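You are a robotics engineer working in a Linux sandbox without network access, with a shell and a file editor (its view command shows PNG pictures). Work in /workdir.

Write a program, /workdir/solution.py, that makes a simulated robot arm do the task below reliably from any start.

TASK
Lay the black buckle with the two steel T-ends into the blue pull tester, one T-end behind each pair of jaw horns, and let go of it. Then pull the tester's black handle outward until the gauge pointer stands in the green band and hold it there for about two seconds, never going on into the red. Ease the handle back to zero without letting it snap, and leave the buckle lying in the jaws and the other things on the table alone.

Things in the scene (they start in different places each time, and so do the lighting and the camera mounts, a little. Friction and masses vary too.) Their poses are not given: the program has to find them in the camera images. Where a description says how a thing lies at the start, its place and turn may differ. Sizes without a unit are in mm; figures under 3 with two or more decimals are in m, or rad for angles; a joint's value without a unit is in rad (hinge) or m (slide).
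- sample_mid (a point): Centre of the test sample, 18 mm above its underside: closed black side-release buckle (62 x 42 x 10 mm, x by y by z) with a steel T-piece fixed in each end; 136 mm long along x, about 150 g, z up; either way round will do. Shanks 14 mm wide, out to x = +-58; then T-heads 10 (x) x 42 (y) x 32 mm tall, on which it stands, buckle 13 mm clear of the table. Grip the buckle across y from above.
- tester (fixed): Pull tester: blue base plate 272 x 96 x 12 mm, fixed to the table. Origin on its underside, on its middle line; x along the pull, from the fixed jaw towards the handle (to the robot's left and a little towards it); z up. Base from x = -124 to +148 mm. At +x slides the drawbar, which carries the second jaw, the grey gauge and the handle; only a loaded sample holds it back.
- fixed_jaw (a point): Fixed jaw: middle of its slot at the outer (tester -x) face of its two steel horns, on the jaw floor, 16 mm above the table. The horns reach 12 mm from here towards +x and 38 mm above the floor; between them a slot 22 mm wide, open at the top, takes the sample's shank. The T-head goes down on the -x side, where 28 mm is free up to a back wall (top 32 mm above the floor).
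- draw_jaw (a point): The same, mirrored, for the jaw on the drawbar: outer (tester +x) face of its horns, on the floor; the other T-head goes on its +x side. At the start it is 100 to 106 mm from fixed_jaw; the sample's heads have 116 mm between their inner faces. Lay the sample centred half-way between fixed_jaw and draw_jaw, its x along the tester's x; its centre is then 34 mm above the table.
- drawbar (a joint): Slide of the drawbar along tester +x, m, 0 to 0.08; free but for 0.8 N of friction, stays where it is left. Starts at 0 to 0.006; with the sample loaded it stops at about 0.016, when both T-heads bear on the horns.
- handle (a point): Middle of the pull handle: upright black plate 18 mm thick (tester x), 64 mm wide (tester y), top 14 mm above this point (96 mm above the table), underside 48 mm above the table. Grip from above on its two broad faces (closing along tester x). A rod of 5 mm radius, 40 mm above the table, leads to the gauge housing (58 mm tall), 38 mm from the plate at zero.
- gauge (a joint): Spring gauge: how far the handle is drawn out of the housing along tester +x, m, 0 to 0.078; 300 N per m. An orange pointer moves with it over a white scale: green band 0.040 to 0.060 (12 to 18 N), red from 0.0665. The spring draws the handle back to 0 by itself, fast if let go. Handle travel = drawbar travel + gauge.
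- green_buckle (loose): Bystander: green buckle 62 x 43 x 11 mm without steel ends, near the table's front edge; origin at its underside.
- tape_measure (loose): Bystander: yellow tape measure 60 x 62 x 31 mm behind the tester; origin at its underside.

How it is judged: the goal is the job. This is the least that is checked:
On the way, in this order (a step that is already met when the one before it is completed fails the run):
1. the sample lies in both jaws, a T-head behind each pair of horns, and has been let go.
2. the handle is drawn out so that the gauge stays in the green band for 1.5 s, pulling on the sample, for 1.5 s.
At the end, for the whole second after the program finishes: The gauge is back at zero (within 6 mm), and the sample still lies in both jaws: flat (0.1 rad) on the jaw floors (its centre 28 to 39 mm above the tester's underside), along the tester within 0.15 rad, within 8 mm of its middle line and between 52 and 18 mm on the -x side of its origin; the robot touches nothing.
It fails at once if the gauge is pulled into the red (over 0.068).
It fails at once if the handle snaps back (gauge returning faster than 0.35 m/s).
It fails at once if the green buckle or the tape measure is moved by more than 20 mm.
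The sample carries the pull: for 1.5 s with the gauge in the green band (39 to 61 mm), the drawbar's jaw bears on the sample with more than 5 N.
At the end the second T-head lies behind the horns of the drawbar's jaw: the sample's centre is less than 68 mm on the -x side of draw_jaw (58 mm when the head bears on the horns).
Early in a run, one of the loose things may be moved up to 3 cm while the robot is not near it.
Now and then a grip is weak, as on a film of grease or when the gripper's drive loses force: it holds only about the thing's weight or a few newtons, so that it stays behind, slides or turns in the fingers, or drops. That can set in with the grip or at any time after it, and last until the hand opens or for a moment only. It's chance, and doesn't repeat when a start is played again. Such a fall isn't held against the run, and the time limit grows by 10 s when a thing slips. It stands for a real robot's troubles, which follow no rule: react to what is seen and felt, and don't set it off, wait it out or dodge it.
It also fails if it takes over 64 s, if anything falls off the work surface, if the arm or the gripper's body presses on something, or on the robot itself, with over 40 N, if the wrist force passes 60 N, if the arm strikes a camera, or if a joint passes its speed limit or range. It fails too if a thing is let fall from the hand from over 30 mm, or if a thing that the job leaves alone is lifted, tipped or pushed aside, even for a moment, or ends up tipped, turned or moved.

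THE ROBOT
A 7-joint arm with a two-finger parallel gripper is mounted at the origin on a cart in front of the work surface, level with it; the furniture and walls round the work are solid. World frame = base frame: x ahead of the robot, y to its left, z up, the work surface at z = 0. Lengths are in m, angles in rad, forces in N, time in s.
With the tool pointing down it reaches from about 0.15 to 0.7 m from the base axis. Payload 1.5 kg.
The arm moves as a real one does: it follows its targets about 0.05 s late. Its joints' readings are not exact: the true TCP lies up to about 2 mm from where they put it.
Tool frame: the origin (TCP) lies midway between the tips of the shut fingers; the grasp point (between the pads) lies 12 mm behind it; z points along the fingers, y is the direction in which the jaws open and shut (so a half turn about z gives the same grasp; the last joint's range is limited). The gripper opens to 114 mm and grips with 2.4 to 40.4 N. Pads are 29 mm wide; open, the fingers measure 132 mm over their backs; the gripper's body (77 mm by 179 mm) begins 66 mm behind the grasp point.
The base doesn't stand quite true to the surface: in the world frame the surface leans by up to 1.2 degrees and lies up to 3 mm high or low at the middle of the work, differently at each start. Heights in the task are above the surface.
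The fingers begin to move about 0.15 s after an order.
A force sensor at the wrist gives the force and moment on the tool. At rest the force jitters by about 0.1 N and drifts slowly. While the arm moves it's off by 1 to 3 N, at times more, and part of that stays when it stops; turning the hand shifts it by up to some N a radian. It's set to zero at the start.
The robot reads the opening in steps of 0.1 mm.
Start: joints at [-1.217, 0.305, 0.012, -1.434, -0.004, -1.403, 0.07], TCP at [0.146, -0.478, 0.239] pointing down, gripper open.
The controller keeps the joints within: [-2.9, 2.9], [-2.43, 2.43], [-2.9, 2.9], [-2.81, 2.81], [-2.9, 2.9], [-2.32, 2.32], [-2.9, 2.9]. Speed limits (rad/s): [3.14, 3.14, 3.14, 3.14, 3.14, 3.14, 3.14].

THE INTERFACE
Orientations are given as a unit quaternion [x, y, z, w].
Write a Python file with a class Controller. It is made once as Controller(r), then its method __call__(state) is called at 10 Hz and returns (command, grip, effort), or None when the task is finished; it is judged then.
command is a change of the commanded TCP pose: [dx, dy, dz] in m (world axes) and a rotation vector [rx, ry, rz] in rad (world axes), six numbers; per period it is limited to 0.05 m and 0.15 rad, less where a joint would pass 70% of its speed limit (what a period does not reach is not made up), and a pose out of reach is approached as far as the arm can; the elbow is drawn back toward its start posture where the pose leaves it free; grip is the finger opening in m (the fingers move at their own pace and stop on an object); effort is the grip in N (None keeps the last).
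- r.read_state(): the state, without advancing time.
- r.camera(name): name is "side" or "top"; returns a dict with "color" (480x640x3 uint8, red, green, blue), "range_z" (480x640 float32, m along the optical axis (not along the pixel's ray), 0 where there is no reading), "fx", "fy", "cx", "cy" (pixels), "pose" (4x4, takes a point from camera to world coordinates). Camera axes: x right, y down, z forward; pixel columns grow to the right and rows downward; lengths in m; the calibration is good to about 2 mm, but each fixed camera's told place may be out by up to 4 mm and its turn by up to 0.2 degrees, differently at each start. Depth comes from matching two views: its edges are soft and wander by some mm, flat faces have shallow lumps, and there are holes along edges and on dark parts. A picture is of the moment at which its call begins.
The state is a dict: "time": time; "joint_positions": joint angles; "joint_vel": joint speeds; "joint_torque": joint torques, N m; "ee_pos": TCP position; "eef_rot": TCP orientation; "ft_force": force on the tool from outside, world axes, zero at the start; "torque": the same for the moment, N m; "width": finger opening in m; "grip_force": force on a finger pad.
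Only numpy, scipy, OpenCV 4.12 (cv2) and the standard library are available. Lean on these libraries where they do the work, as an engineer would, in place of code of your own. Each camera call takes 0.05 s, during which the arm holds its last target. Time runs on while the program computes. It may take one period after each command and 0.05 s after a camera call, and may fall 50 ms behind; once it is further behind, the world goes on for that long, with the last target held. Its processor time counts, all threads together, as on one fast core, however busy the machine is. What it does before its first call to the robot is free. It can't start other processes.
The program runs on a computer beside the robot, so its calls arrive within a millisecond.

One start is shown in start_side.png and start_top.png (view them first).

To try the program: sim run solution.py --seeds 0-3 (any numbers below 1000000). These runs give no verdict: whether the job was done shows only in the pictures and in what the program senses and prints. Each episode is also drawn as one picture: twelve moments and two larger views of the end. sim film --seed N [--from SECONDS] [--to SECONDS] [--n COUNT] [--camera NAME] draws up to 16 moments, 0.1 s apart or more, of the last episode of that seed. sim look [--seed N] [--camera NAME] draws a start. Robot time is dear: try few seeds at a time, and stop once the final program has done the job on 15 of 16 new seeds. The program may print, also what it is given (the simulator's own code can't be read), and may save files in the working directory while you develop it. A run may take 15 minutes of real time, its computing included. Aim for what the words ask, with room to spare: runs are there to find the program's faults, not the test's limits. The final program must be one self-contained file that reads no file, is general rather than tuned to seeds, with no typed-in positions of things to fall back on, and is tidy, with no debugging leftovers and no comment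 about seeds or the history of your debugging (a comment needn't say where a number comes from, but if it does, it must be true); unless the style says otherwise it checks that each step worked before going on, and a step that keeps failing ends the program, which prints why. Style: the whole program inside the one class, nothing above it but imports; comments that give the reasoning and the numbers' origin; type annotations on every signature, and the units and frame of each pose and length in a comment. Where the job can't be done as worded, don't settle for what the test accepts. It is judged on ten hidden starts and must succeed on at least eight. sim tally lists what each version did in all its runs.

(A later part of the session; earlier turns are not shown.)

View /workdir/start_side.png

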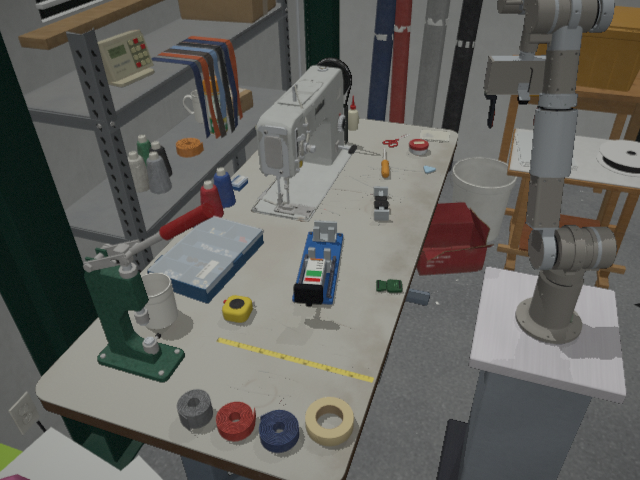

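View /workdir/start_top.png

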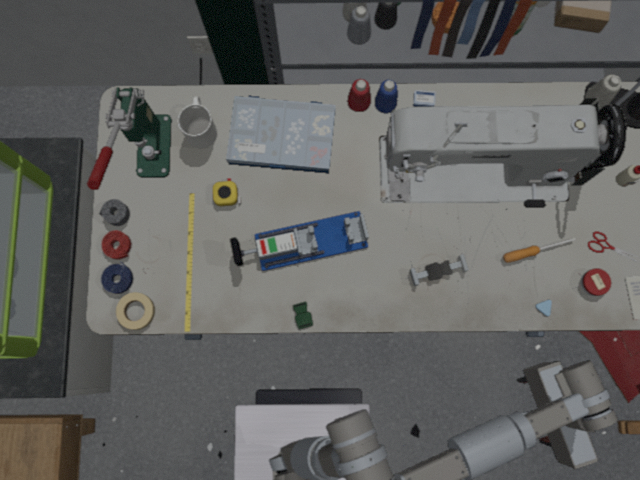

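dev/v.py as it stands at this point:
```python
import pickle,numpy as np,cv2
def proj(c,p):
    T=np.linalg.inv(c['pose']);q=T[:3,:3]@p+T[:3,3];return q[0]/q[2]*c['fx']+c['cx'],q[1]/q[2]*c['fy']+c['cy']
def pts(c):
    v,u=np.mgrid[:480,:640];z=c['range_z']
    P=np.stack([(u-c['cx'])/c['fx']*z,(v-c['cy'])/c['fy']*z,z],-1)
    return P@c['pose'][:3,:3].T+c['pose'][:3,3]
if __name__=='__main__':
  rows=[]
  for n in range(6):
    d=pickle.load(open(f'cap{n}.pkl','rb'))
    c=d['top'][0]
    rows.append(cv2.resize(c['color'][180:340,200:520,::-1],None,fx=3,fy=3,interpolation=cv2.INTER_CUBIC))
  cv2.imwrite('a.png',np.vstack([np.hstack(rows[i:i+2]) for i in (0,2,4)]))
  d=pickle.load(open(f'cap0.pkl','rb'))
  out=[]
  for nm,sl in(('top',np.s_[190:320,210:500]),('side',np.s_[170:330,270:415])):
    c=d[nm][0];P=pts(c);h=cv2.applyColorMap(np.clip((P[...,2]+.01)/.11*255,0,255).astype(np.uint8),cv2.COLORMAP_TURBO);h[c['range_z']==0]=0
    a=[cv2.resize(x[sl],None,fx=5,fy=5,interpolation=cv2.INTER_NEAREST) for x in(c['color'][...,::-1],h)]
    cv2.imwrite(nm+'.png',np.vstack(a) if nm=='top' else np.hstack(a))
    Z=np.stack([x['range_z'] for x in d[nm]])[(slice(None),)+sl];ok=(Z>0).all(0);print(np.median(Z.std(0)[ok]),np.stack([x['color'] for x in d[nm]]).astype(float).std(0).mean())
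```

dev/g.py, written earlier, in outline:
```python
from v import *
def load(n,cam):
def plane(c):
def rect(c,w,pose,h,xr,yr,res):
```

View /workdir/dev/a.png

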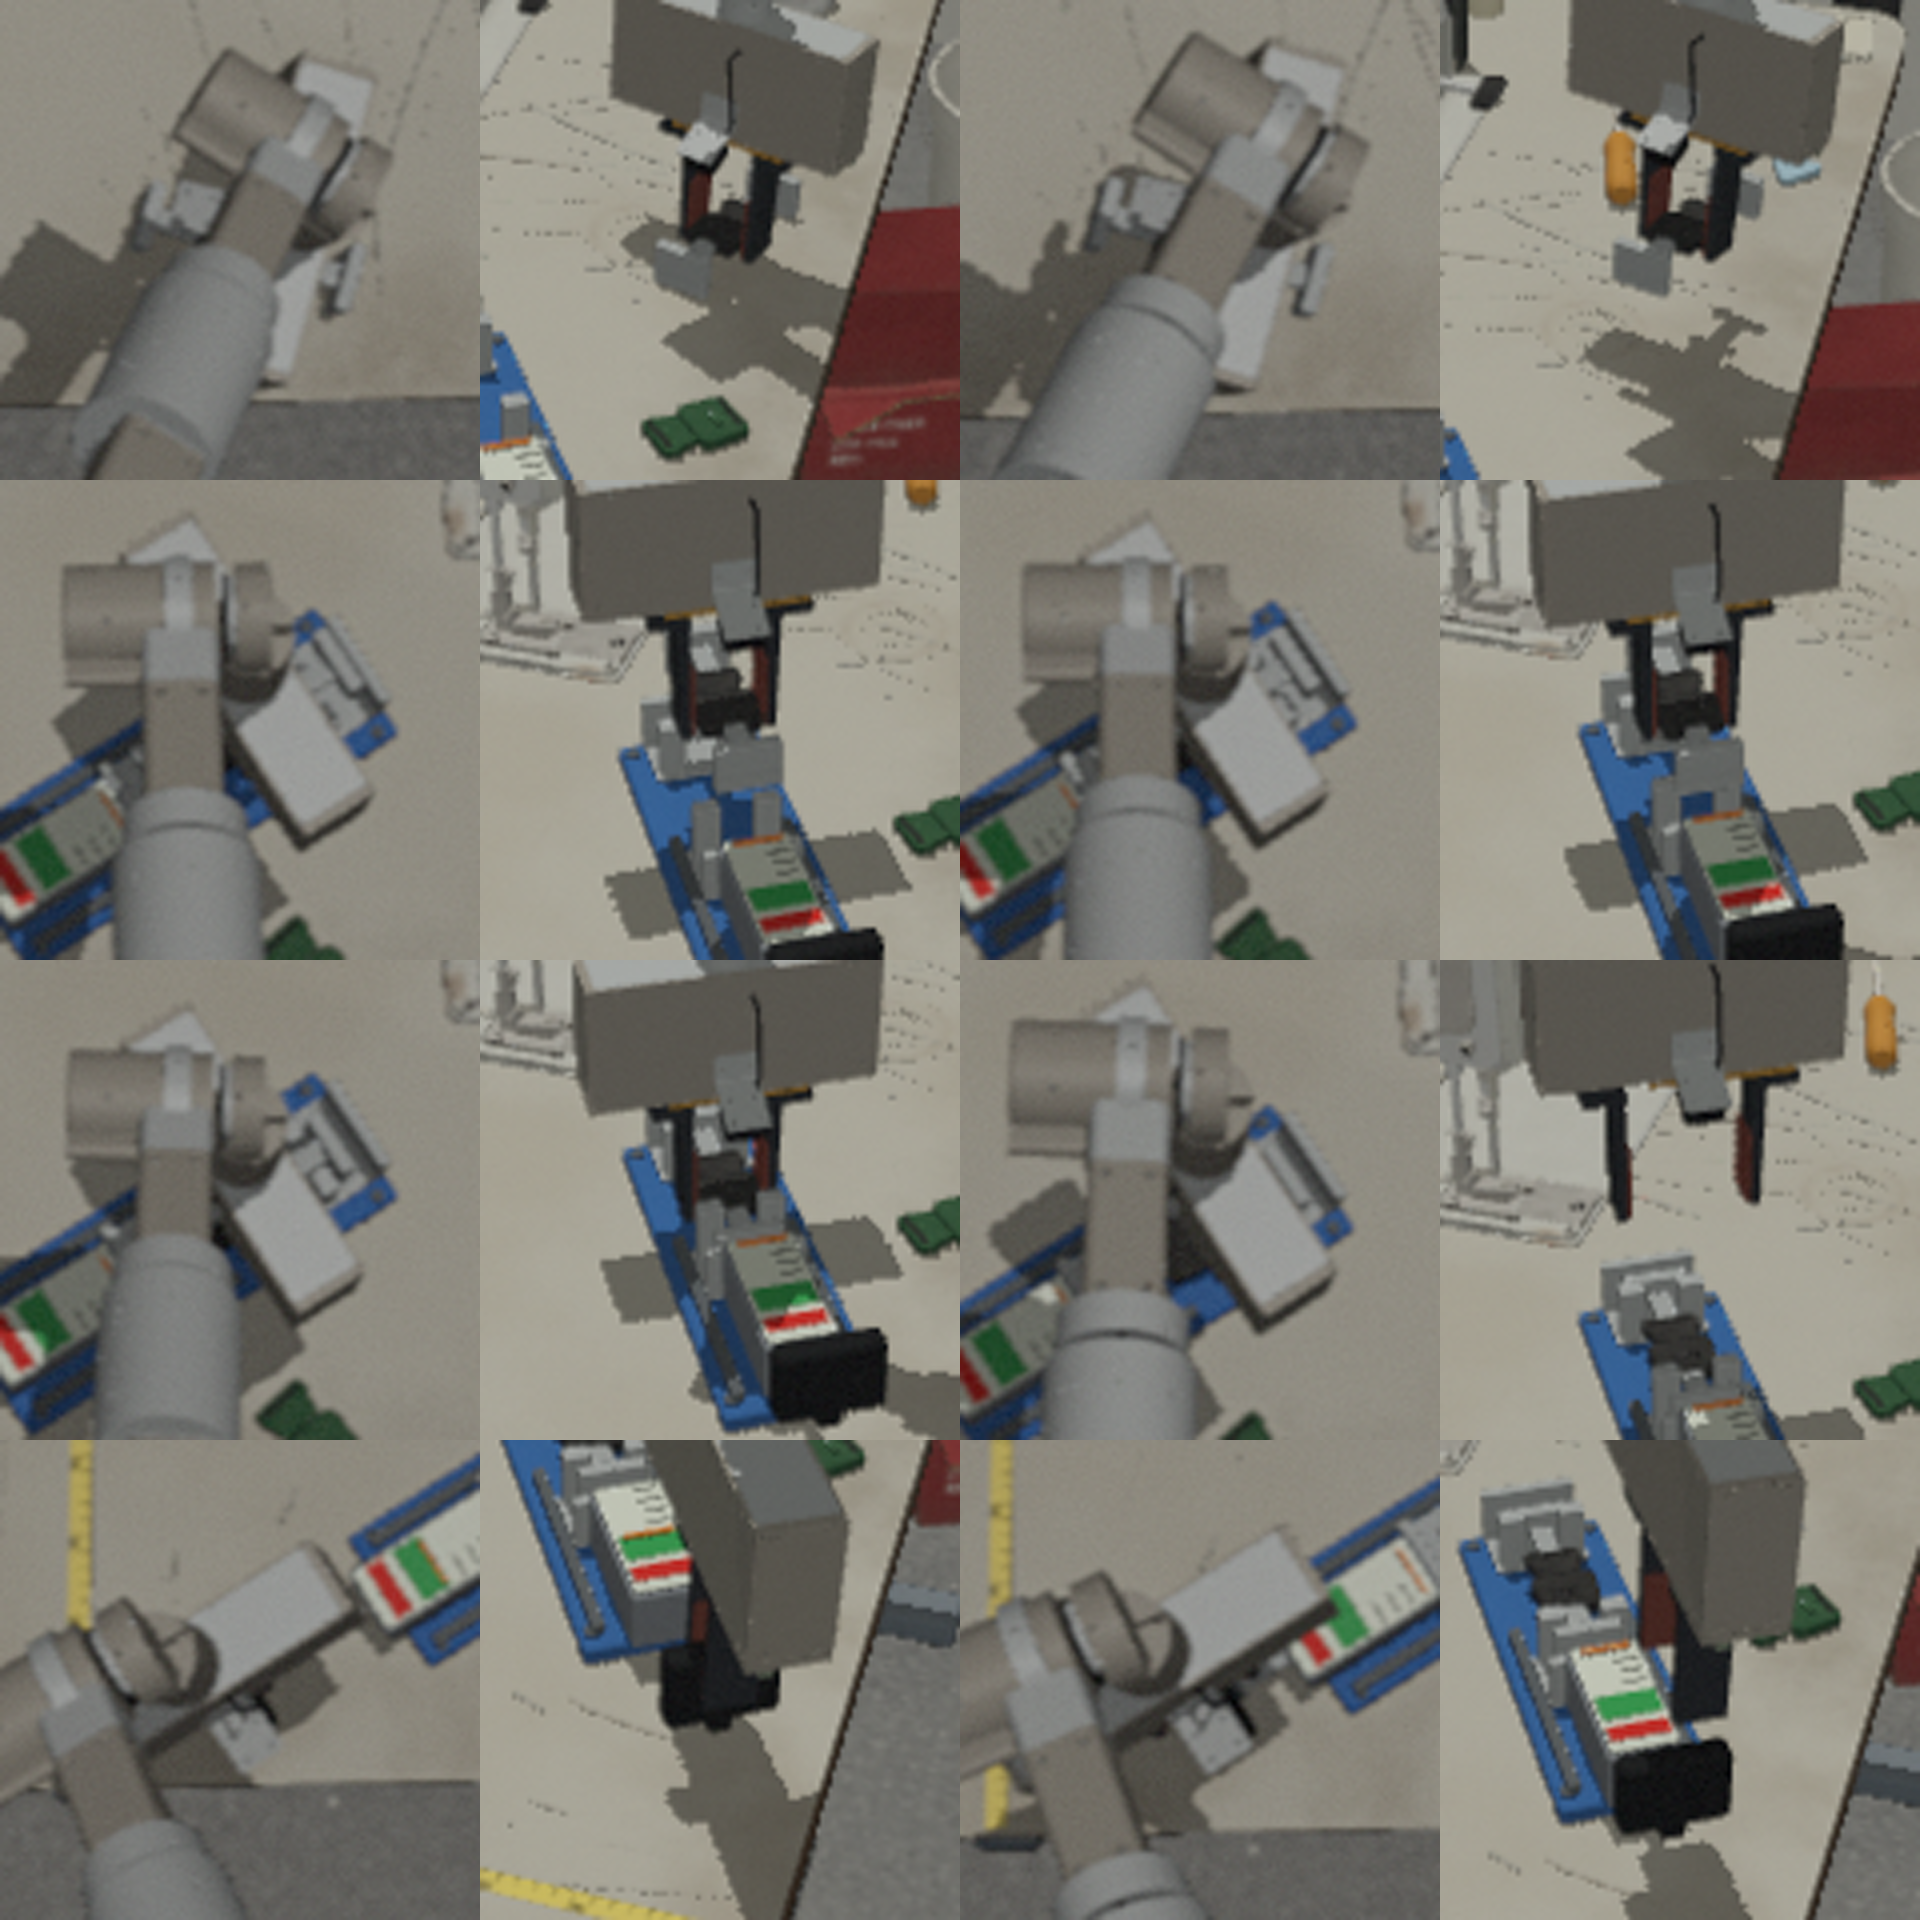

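```bash
cd /workdir/dev; cat > per.py <<'E'
import numpy as np, cv2, itertools, time, pickle
from scipy.spatial.transform import Rotation
from scipy.optimize import least_squares, approx_fprime
from v import pts,proj
from g import load,plane
SUB=3
def frame(p,yaw=0,pitch=0,roll=0):
    T=np.eye(4);T[:3,:3]=Rotation.from_euler('ZYX',[yaw,pitch,roll]).as_matrix();T[:3,3]=p;return T
def project(c,P):
    q=(P-c['pose'][:3,3])@c['pose'][:3,:3];return q[...,:2]/q[...,2:]*[c['fx'],c['fy']]+[c['cx'],c['cy']]
CUBE=np.array(list(itertools.product((0,1),repeat=3)))
def place(T,boxes): return [(T,np.array(b[1:7:2])/1e3,np.array(b[2:7:2])/1e3,b[0]) for b in boxes]
def corners(s):T,lo,hi,_=s;return (lo+CUBE*(hi-lo))@T[:3,:3].T+T[:3,3]
BG,HID,STEEL,BLACK,BLUE,GREY,WHITE,GREEN,RED,FING,TAB=range(11)
def window(c,solids,margin,bg):
    uv=np.concatenate([project(c,corners(s)) for s in solids]);lo=np.maximum(uv.min(0)-margin,0).astype(int);hi=np.minimum(uv.max(0)+margin,[640,480]).astype(int)
    w,h=hi-lo;v,u=(np.mgrid[:h*SUB,:w*SUB]+.5)/SUB-.5
    rays=np.tensordot(c['pose'][:3,:3],np.stack([(u+lo[0]-c['cx'])/c['fx'],(v+lo[1]-c['cy'])/c['fy'],np.ones_like(u)]),1).astype('f4')
    sl=np.s_[lo[1]:hi[1],lo[0]:hi[0]];mask=np.zeros((h,w),'u1');cv2.fillConvexPoly(mask,cv2.convexHull((uv-lo).round().astype('i4')),1)
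    mask=cv2.dilate(mask,cv2.getStructuringElement(cv2.MORPH_ELLIPSE,(2*margin+1,)*2))>0
    im=c['color'][sl].astype('f4')
    B=np.broadcast_to(np.median(im[~mask],0),im.shape) if bg is None else bg[sl].astype('f4')
    return dict(c=c,lo=lo,rays=rays,im=im,bg=B,mask=mask,idx=(np.arange(h*SUB)[:,None]//SUB*w+np.arange(w*SUB)//SUB))
def render(W,solids):
    z=np.full(W['idx'].shape,np.inf,'f4');lab=np.zeros(z.shape,int);c=W['c']
    for s in solids:
        T,lo,hi,m=s;uv=(project(c,corners(s))-W['lo']+.5)*SUB;a=np.maximum(uv.min(0),0).astype(int);b=np.maximum(uv.max(0)+1,0).astype(int);sl=np.s_[a[1]:b[1],a[0]:b[0]]
        inv=1/np.einsum('ij,ihw->jhw',T[:3,:3].astype('f4'),W['rays'][(slice(None),)+sl]);o=(c['pose'][:3,3]-T[:3,3])@T[:3,:3]
        t1=(lo-o).astype('f4')[:,None,None]*inv;t2=(hi-o).astype('f4')[:,None,None]*inv;tn=np.minimum(t1,t2);near=tn.max(0)
        hit=(near<np.maximum(t1,t2).min(0))&(near<z[sl]);z[sl][hit]=near[hit];lab[sl][hit]=(3*m+(tn[1]==near)+2*(tn[2]==near))[hit] if m>HID else m
    K=lab.max()+2;h,w=W['mask'].shape
    cov=np.bincount((W['idx']*K+lab).ravel(),minlength=h*w*K).reshape(h,w,K).astype('f4')/SUB**2
    used=np.flatnonzero(cov.any((0,1))|(np.arange(K)<3))
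    return cv2.GaussianBlur(np.ascontiguousarray(cov[...,used]),(3,3),.6)
def resid(W,solids,show=False):
    cov=render(W,solids);im,B=W['im'],W['bg'];open_=cov[...,0];wt=W['mask']*(1-cov[...,1]);A=cov[...,2:]
    ratio=np.clip((im*B).sum(-1)/((B*B).sum(-1)+1),.45,1.1);w=open_**6+1e-4
    sh=cv2.GaussianBlur(w*ratio,(5,5),.7)/cv2.GaussianBlur(w,(5,5),.7)
    y=im-(open_*sh)[...,None]*B;m=W['mask'];Aw=(A*wt[...,None])[m];yw=(y*wt[...,None])[m]
    C=np.linalg.solve(Aw.T@Aw+1e-2*np.eye(Aw.shape[1]),Aw.T@yw)
    if show:return np.hstack([im,(im-y+A@C)*wt[...,None],abs(y-A@C)*3*wt[...,None]]).clip(0,255).astype('u1')[...,::-1]
    r=yw-Aw@C;mean=r.mean(1,keepdims=True)
    return (mean+2.5*(r-mean)).ravel()
def fit(Ws,model,x0,prior=None,n=10):
    x0=np.array(x0,float)
    def f(x):
        s=model(x+x0);r=[resid(W,s) for W in Ws]
        if prior is not None:r.append(np.repeat(x*prior,100))
        return np.concatenate(r)
    def jac(x):return np.stack([(f(x+e)-f(x-e))/1.6 for e in .8*np.eye(len(x))],1)
    r=least_squares(f,np.zeros(len(x0)),jac,loss='soft_l1',f_scale=8,max_nfev=n,x_scale=4,ftol=1e-3);return r.x+x0,r.cost/len(r.fun)
G=dict(hy=27,fy=31,fx=-90,rail0=33,rail1=41,railz=18,h0=44,h1=142,hw=23,zero=54,hx=189,bw=18,top=58)
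def tester(T,d,G=G):
    g=type('g',(),G);f=g.fx
    fixed=[(BLUE,-124,148,-48,48,0,12),(STEEL,f-34,f+12,-g.fy,g.fy,12,16),(STEEL,f-34,f-28,-g.fy,g.fy,12,48),(STEEL,f,f+12,11,g.hy,16,54),(STEEL,f,f+12,-g.hy,-11,16,54),(GREY,-12,136,g.rail0,g.rail1,12,g.railz),(GREY,-12,136,-g.rail1,-g.rail0,12,g.railz)]
    f+=100
    mov=[(STEEL,f-12,f+34,-g.fy,g.fy,12,16),(STEEL,f+28,f+34,-g.fy,g.fy,12,48),(STEEL,f-12,f,11,g.hy,16,54),(STEEL,f-12,f,-g.hy,-11,16,54),(WHITE,g.h0,g.h1,-g.hw,g.hw,14,g.top),(GREEN,g.zero+40,g.zero+60,-g.bw,g.bw,57,g.top+.3),(RED,g.zero+66.5,g.zero+78,-g.bw,g.bw,57,g.top+.3),(STEEL,g.h1,g.hx,-4,4,36,44),(BLACK,g.hx-9,g.hx+9,-32,32,48,96)]
    return place(T,fixed)+place(T@frame([d/1e3,0,0]),mov)
def table(ws):
    a,b=np.mean([w[:2] for w in ws],0);return frame([0,0,-a*.5+b*.05],0,-a,b)
def onT(TB,x,z=0):return TB@frame([x[0]/1e3,x[1]/1e3,z],x[2]/100)
def up(a,k=4):return cv2.resize(a,None,fx=k,fy=k,interpolation=cv2.INTER_NEAREST)
def stack(L):
    w=max(a.shape[1] for a in L);return np.vstack([np.pad(a,((0,0),(0,w-a.shape[1]),(0,0))) for a in L])
if __name__=='__main__':
    import g
    S=[];L=[]
    for n in range(6):
        cs=[load(n,k) for k in('top','side')];ws=[plane(c) for c in cs];TB=table(ws)
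        p,_=g.tester(cs[0],[*np.mean(ws,0)[:2],0]);x=[p[0]*1e3,p[1]*1e3,p[2]*100,3]
        for c in cs:
            model=lambda x:tester(onT(TB,x),x[3]);W=window(c,model(x),6,None);t=time.time();x,cost=fit([W],model,x,n=15);print(n,x.round(2),round(cost,1),round(time.time()-t,2));S.append((W,TB,x))
            if n<2:L.append(up(resid(W,model(x),1)))
    cv2.imwrite('a.png',stack(L))
    for it in range(2):
        ks=list(G);v,c=None,None
        def f(v):return np.concatenate([resid(W,tester(onT(TB,x),x[3],dict(zip(ks,v)))) for W,TB,x in S])
        v0=np.array([G[k] for k in ks],float)
        r=least_squares(f,v0,lambda x:np.stack([(f(x+e)-f(x-e))/1.6 for e in .8*np.eye(len(x))],1),loss='soft_l1',f_scale=8,max_nfev=6);G.update(zip(ks,r.x));print({k:round(float(v),1) for k,v in G.items()})
        S=[(W,TB,fit([W],lambda x:tester(onT(TB,x),x[3]),x)[0]) for W,TB,x in S];print([s[2][3].round(1) for s in S])
E
export OMP_NUM_THREADS=1; python3 per.py
```

View /workdir/dev/a.png

```text
0 [ 5.0363e+02 -3.0650e+01  2.1276e+02  2.0000e-02] 37.3 0.76
0 [ 5.0647e+02 -3.7490e+01  2.1278e+02  2.0000e-02] 47.3 0.77
1 [596.22  60.3  198.17   1.4 ] 43.6 0.81
1 [5.9688e+02 6.4400e+01 1.9809e+02 4.6000e-01] 51.7 0.69
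2 [598.88 -51.47 175.35   5.34] 35.0 0.84
2 [591.87 -42.94 175.84   4.43] 54.9 0.59
3 [505.4   83.29 178.5    5.1 ] 64.8 0.54
3 [504.62  92.66 178.89   5.44] 61.1 0.94
4 [560.78 -39.96 186.03   1.59] 41.2 0.54
4 [562.41 -37.99 186.69   2.03] 65.3 0.73
5 [586.76  35.06 177.82   5.62] 35.2 0.77
5 [592.1   36.09 178.51   5.5 ] 40.4 0.67
{'hy': 27.7, 'fy': 31.0, 'fx': -89.6, 'rail0': 32.0, 'rail1': 39.5, 'railz': 20.8, 'h0': 46.8, 'h1': 141.3, 'hw': 21.6, 'zero': 54.1, 'hx': 188.7, 'bw': 17.9, 'top': 58.5}
[np.float64(0.5), np.float64(0.2), np.float64(1.8), np.float64(0.5), np.float64(5.6), np.float64(4.2), np.float64(5.5), np.float64(5.4), np.float64(1.8), np.float64(2.0), np.float64(5.9), np.float64(5.9)]
{'hy': 27.7, 'fy': 31.0, 'fx': -89.5, 'rail0': 31.9, 'rail1': 39.5, 'railz': 21.1, 'h0': 47.0, 'h1': 141.3, 'hw': 21.5, 'zero': 54.2, 'hx': 188.8, 'bw': 17.9, 'top': 58.7}
[np.float64(0.4), np.float64(0.5), np.float64(1.7), np.float64(0.5), np.float64(5.6), np.float64(4.3), np.float64(5.3), np.float64(5.7), np.float64(1.9), np.float64(2.0), np.float64(5.9), np.float64(6.0)]
```

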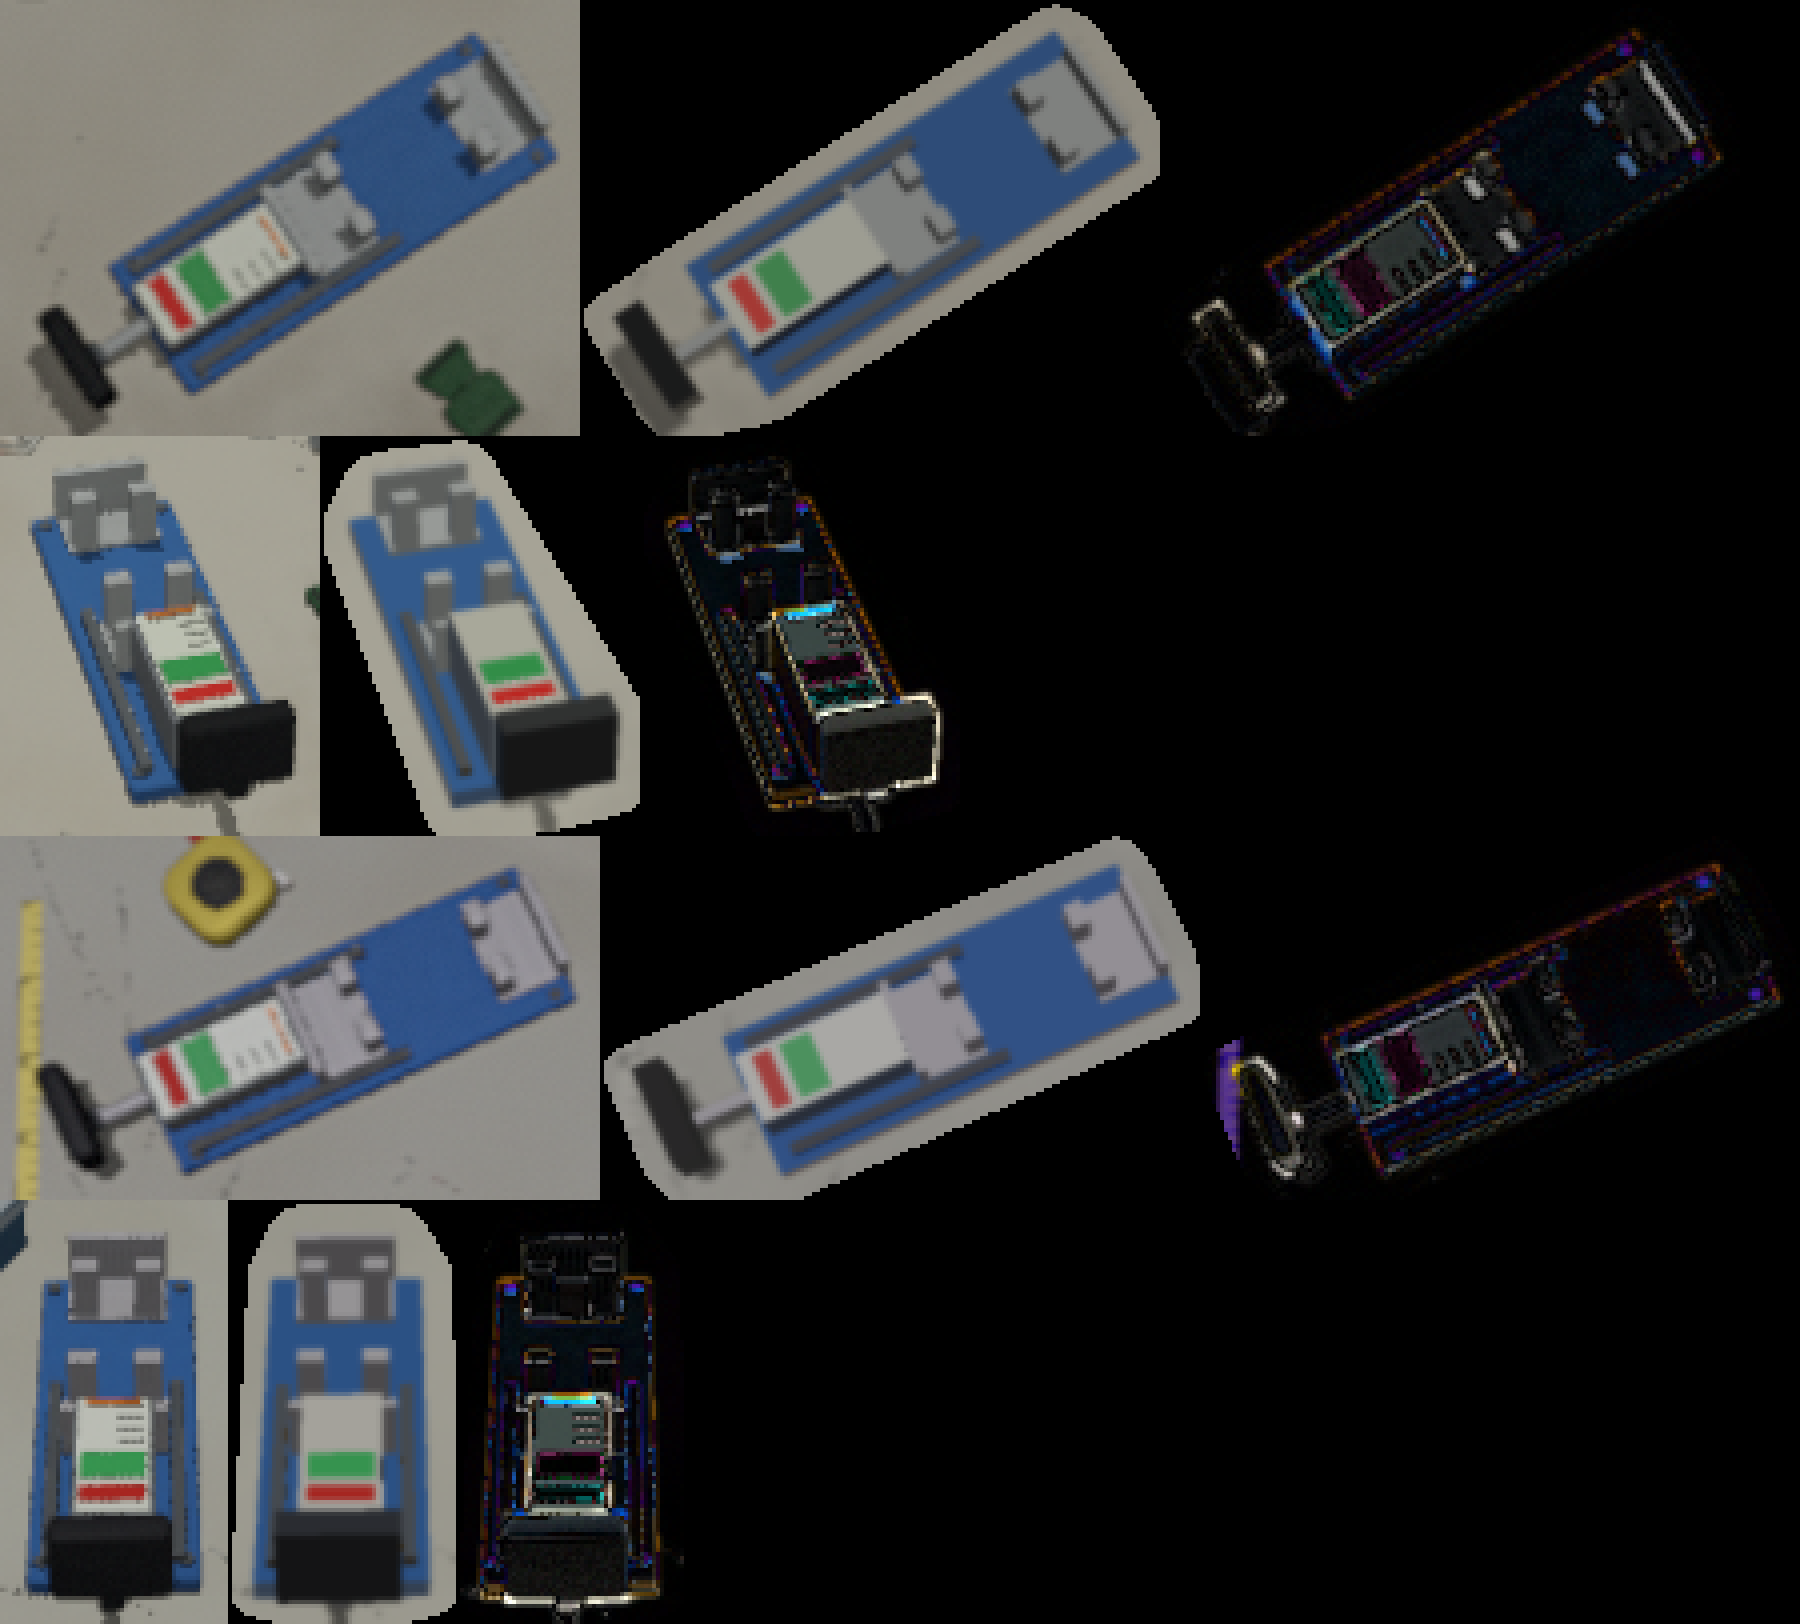

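```bash
cd /workdir/dev; cat > per2.py <<'E'
from per import *
import g
np.set_printoptions(suppress=True,precision=1,linewidth=200)
G.update(hy=28,rail0=32,rail1=40,railz=21,h0=47,h1=141,hw=21.5)
log,im=pickle.load(open('ex.pkl','rb'))
cs=[im['start'][k] for k in('top','side')];TB=table([plane(c) for c in cs])
p,_=g.tester(dict(cs[0],color=cs[0]['color'].astype('f4')),[0,0,0]);x=[p[0]*1e3,p[1]*1e3,p[2]*100,3];X=[]
for c in cs:
    model=lambda x:tester(onT(TB,x),x[3]);x,_=fit([window(c,model(x),6,None)],model,x,n=15);X.append(x)
xm=np.mean(X,0);TT=onT(TB,xm);fix={k:TT@np.linalg.inv(onT(TB,x)) for k,x in zip(('top','side'),X)};print(X)
def view(k,c):return dict(im[k][c],pose=fix[c]@im[k][c]['pose'])
SAMPLE=[(BLACK,-31,31,-19.5,19.5,-5,5),(STEEL,31,58,-7,7,-5,5),(STEEL,-58,-31,-7,7,-5,5),(STEEL,58,68,-21,21,-18,14),(STEEL,-68,-58,-21,21,-18,14)]
L=[]
for c in('top','side'):
    m=lambda x:place(onT(TB,x,.018),SAMPLE);x=[415,-319,-190];W=window(view('start',c),m(x),6,None);t=time.time();x,cost=fit([W],m,x);print(c,x,cost,time.time()-t);L.append(up(resid(W,m(x),1),5))
HAND=[(FING,-14,14,21,31,0,75),(FING,-14,14,-31,-21,0,75),(HID,-42,42,-95,95,72,170),(HID,-85,-30,-20,20,50,170)]
for k in('h80','h62'):
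  st=im[k]['st'];R=Rotation.from_quat(st['eef_rot']).as_matrix()@np.diag([1,-1,-1]);H=np.eye(4);H[:3,:3]=R;H[:3,3]=st['ee_pos']
  def poses(x):
    Hh=H.copy();Hh[:3,3]+=x[:3]/1e3;return Hh,Hh@frame([x[3]/1e3,0,.01+x[4]/1e3],0,x[5]/100)
  def m(x):
    Hh,S=poses(x);return place(S,SAMPLE)+place(Hh,HAND)
  Ws=[]
  for c in('top','side'):
    V=view(k,c);W=window(V,m(np.zeros(6))[:5],7,im['start'][c]['color']);Ws.append(W)
    if c=='top':
        hi=((pts(V)[...,2]>st['ee_pos'][2]+.13)|(V['range_z']==0)).astype('u1');hi=cv2.morphologyEx(hi,cv2.MORPH_OPEN,np.ones((3,3)));h,w=W['mask'].shape;W['mask']&=hi[W['lo'][1]:W['lo'][1]+h,W['lo'][0]:W['lo'][0]+w]==0
  for x0 in([0,0,0],[4,4,0],[-4,4,0],[4,-4,0],[-4,-4,0]):
    t=time.time();x,cost=fit(Ws,m,x0+[0,0,0],prior=np.array([.1,.1,.1,.1,.1,.1]));S=np.linalg.inv(TT)@poses(x)[1];print(k,x,S[:3,3]*1e3,round(cost,1),round(time.time()-t,2))
  L+=[up(resid(W,m(x),1),7) for W in Ws]
for k in('end',):
    occ=[(T,lo,hi,BG) for T,lo,hi,_ in tester(TT,16)]
    m=lambda x:place(TT@frame(x[:3]/1e3,x[3]/100,x[4]/100),SAMPLE)+occ;x=np.array([-36,0,34,0,0.]);Ws=[window(view(k,c),m(x)[:5],5,im['start'][c]['color']) for c in('top','side')];print(fit(Ws,m,x))
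cv2.imwrite('a.png',stack(L))
E
export OMP_NUM_THREADS=1; python3 per2.py
```

View /workdir/dev/a.png

```text
[array([503.6, -30.9, 212.8,   0.4]), array([506.5, -37. , 212.6,  -0.5])]
top [ 416.1 -323.5 -192.1] 18.33035150389592 0.1600799560546875
side [ 415.7 -325.1 -192.1] 19.986173206328406 0.10441040992736816
h80 [-1.7  0.4 -1.1  5.9  6.8 -8.1] [-39.    2.9 103.7] 13.7 0.77
h80 [-1.7  0.3 -2.1  5.4  7.1 -5.9] [-38.5   2.9 103. ] 14.0 1.36
h80 [-3.3  2.9  0.   8.5  5.3 -6.7] [-38.7   2.9 103.4] 14.4 0.8
h80 [ 4.7 -5.6 -2.  -3.5  8.6 -8.6] [-38.    0.5 104.7] 15.2 0.66
h80 [ 0.  -3.9 -4.3  0.9 10.2 -8.3] [-38.5   3.6 103.9] 15.9 0.79
h62 [-1.4  0.8 -2.8  5.3  1.9  4.8] [-37.5   2.9  78.3] 13.8 1.1
h62 [ 0.4  0.6 -4.2  3.4  5.8  1. ] [-36.8   1.4  80.8] 14.6 0.84
h62 [-2.   2.2 -1.8  7.  -0.1  6. ] [-37.8   2.6  77.2] 14.0 0.99
h62 [ 4.4 -4.4 -0.8 -3.5  6.4 -6.5] [-36.2   0.7  84.8] 15.7 0.74
h62 [-1.5  1.  -2.1  5.5  0.9  5.4] [-37.5   2.8  78. ] 13.9 0.97
(array([-31.6,   0.4,  34.1,   0. ,  -1.3]), np.float64(56.42028741490659))
```

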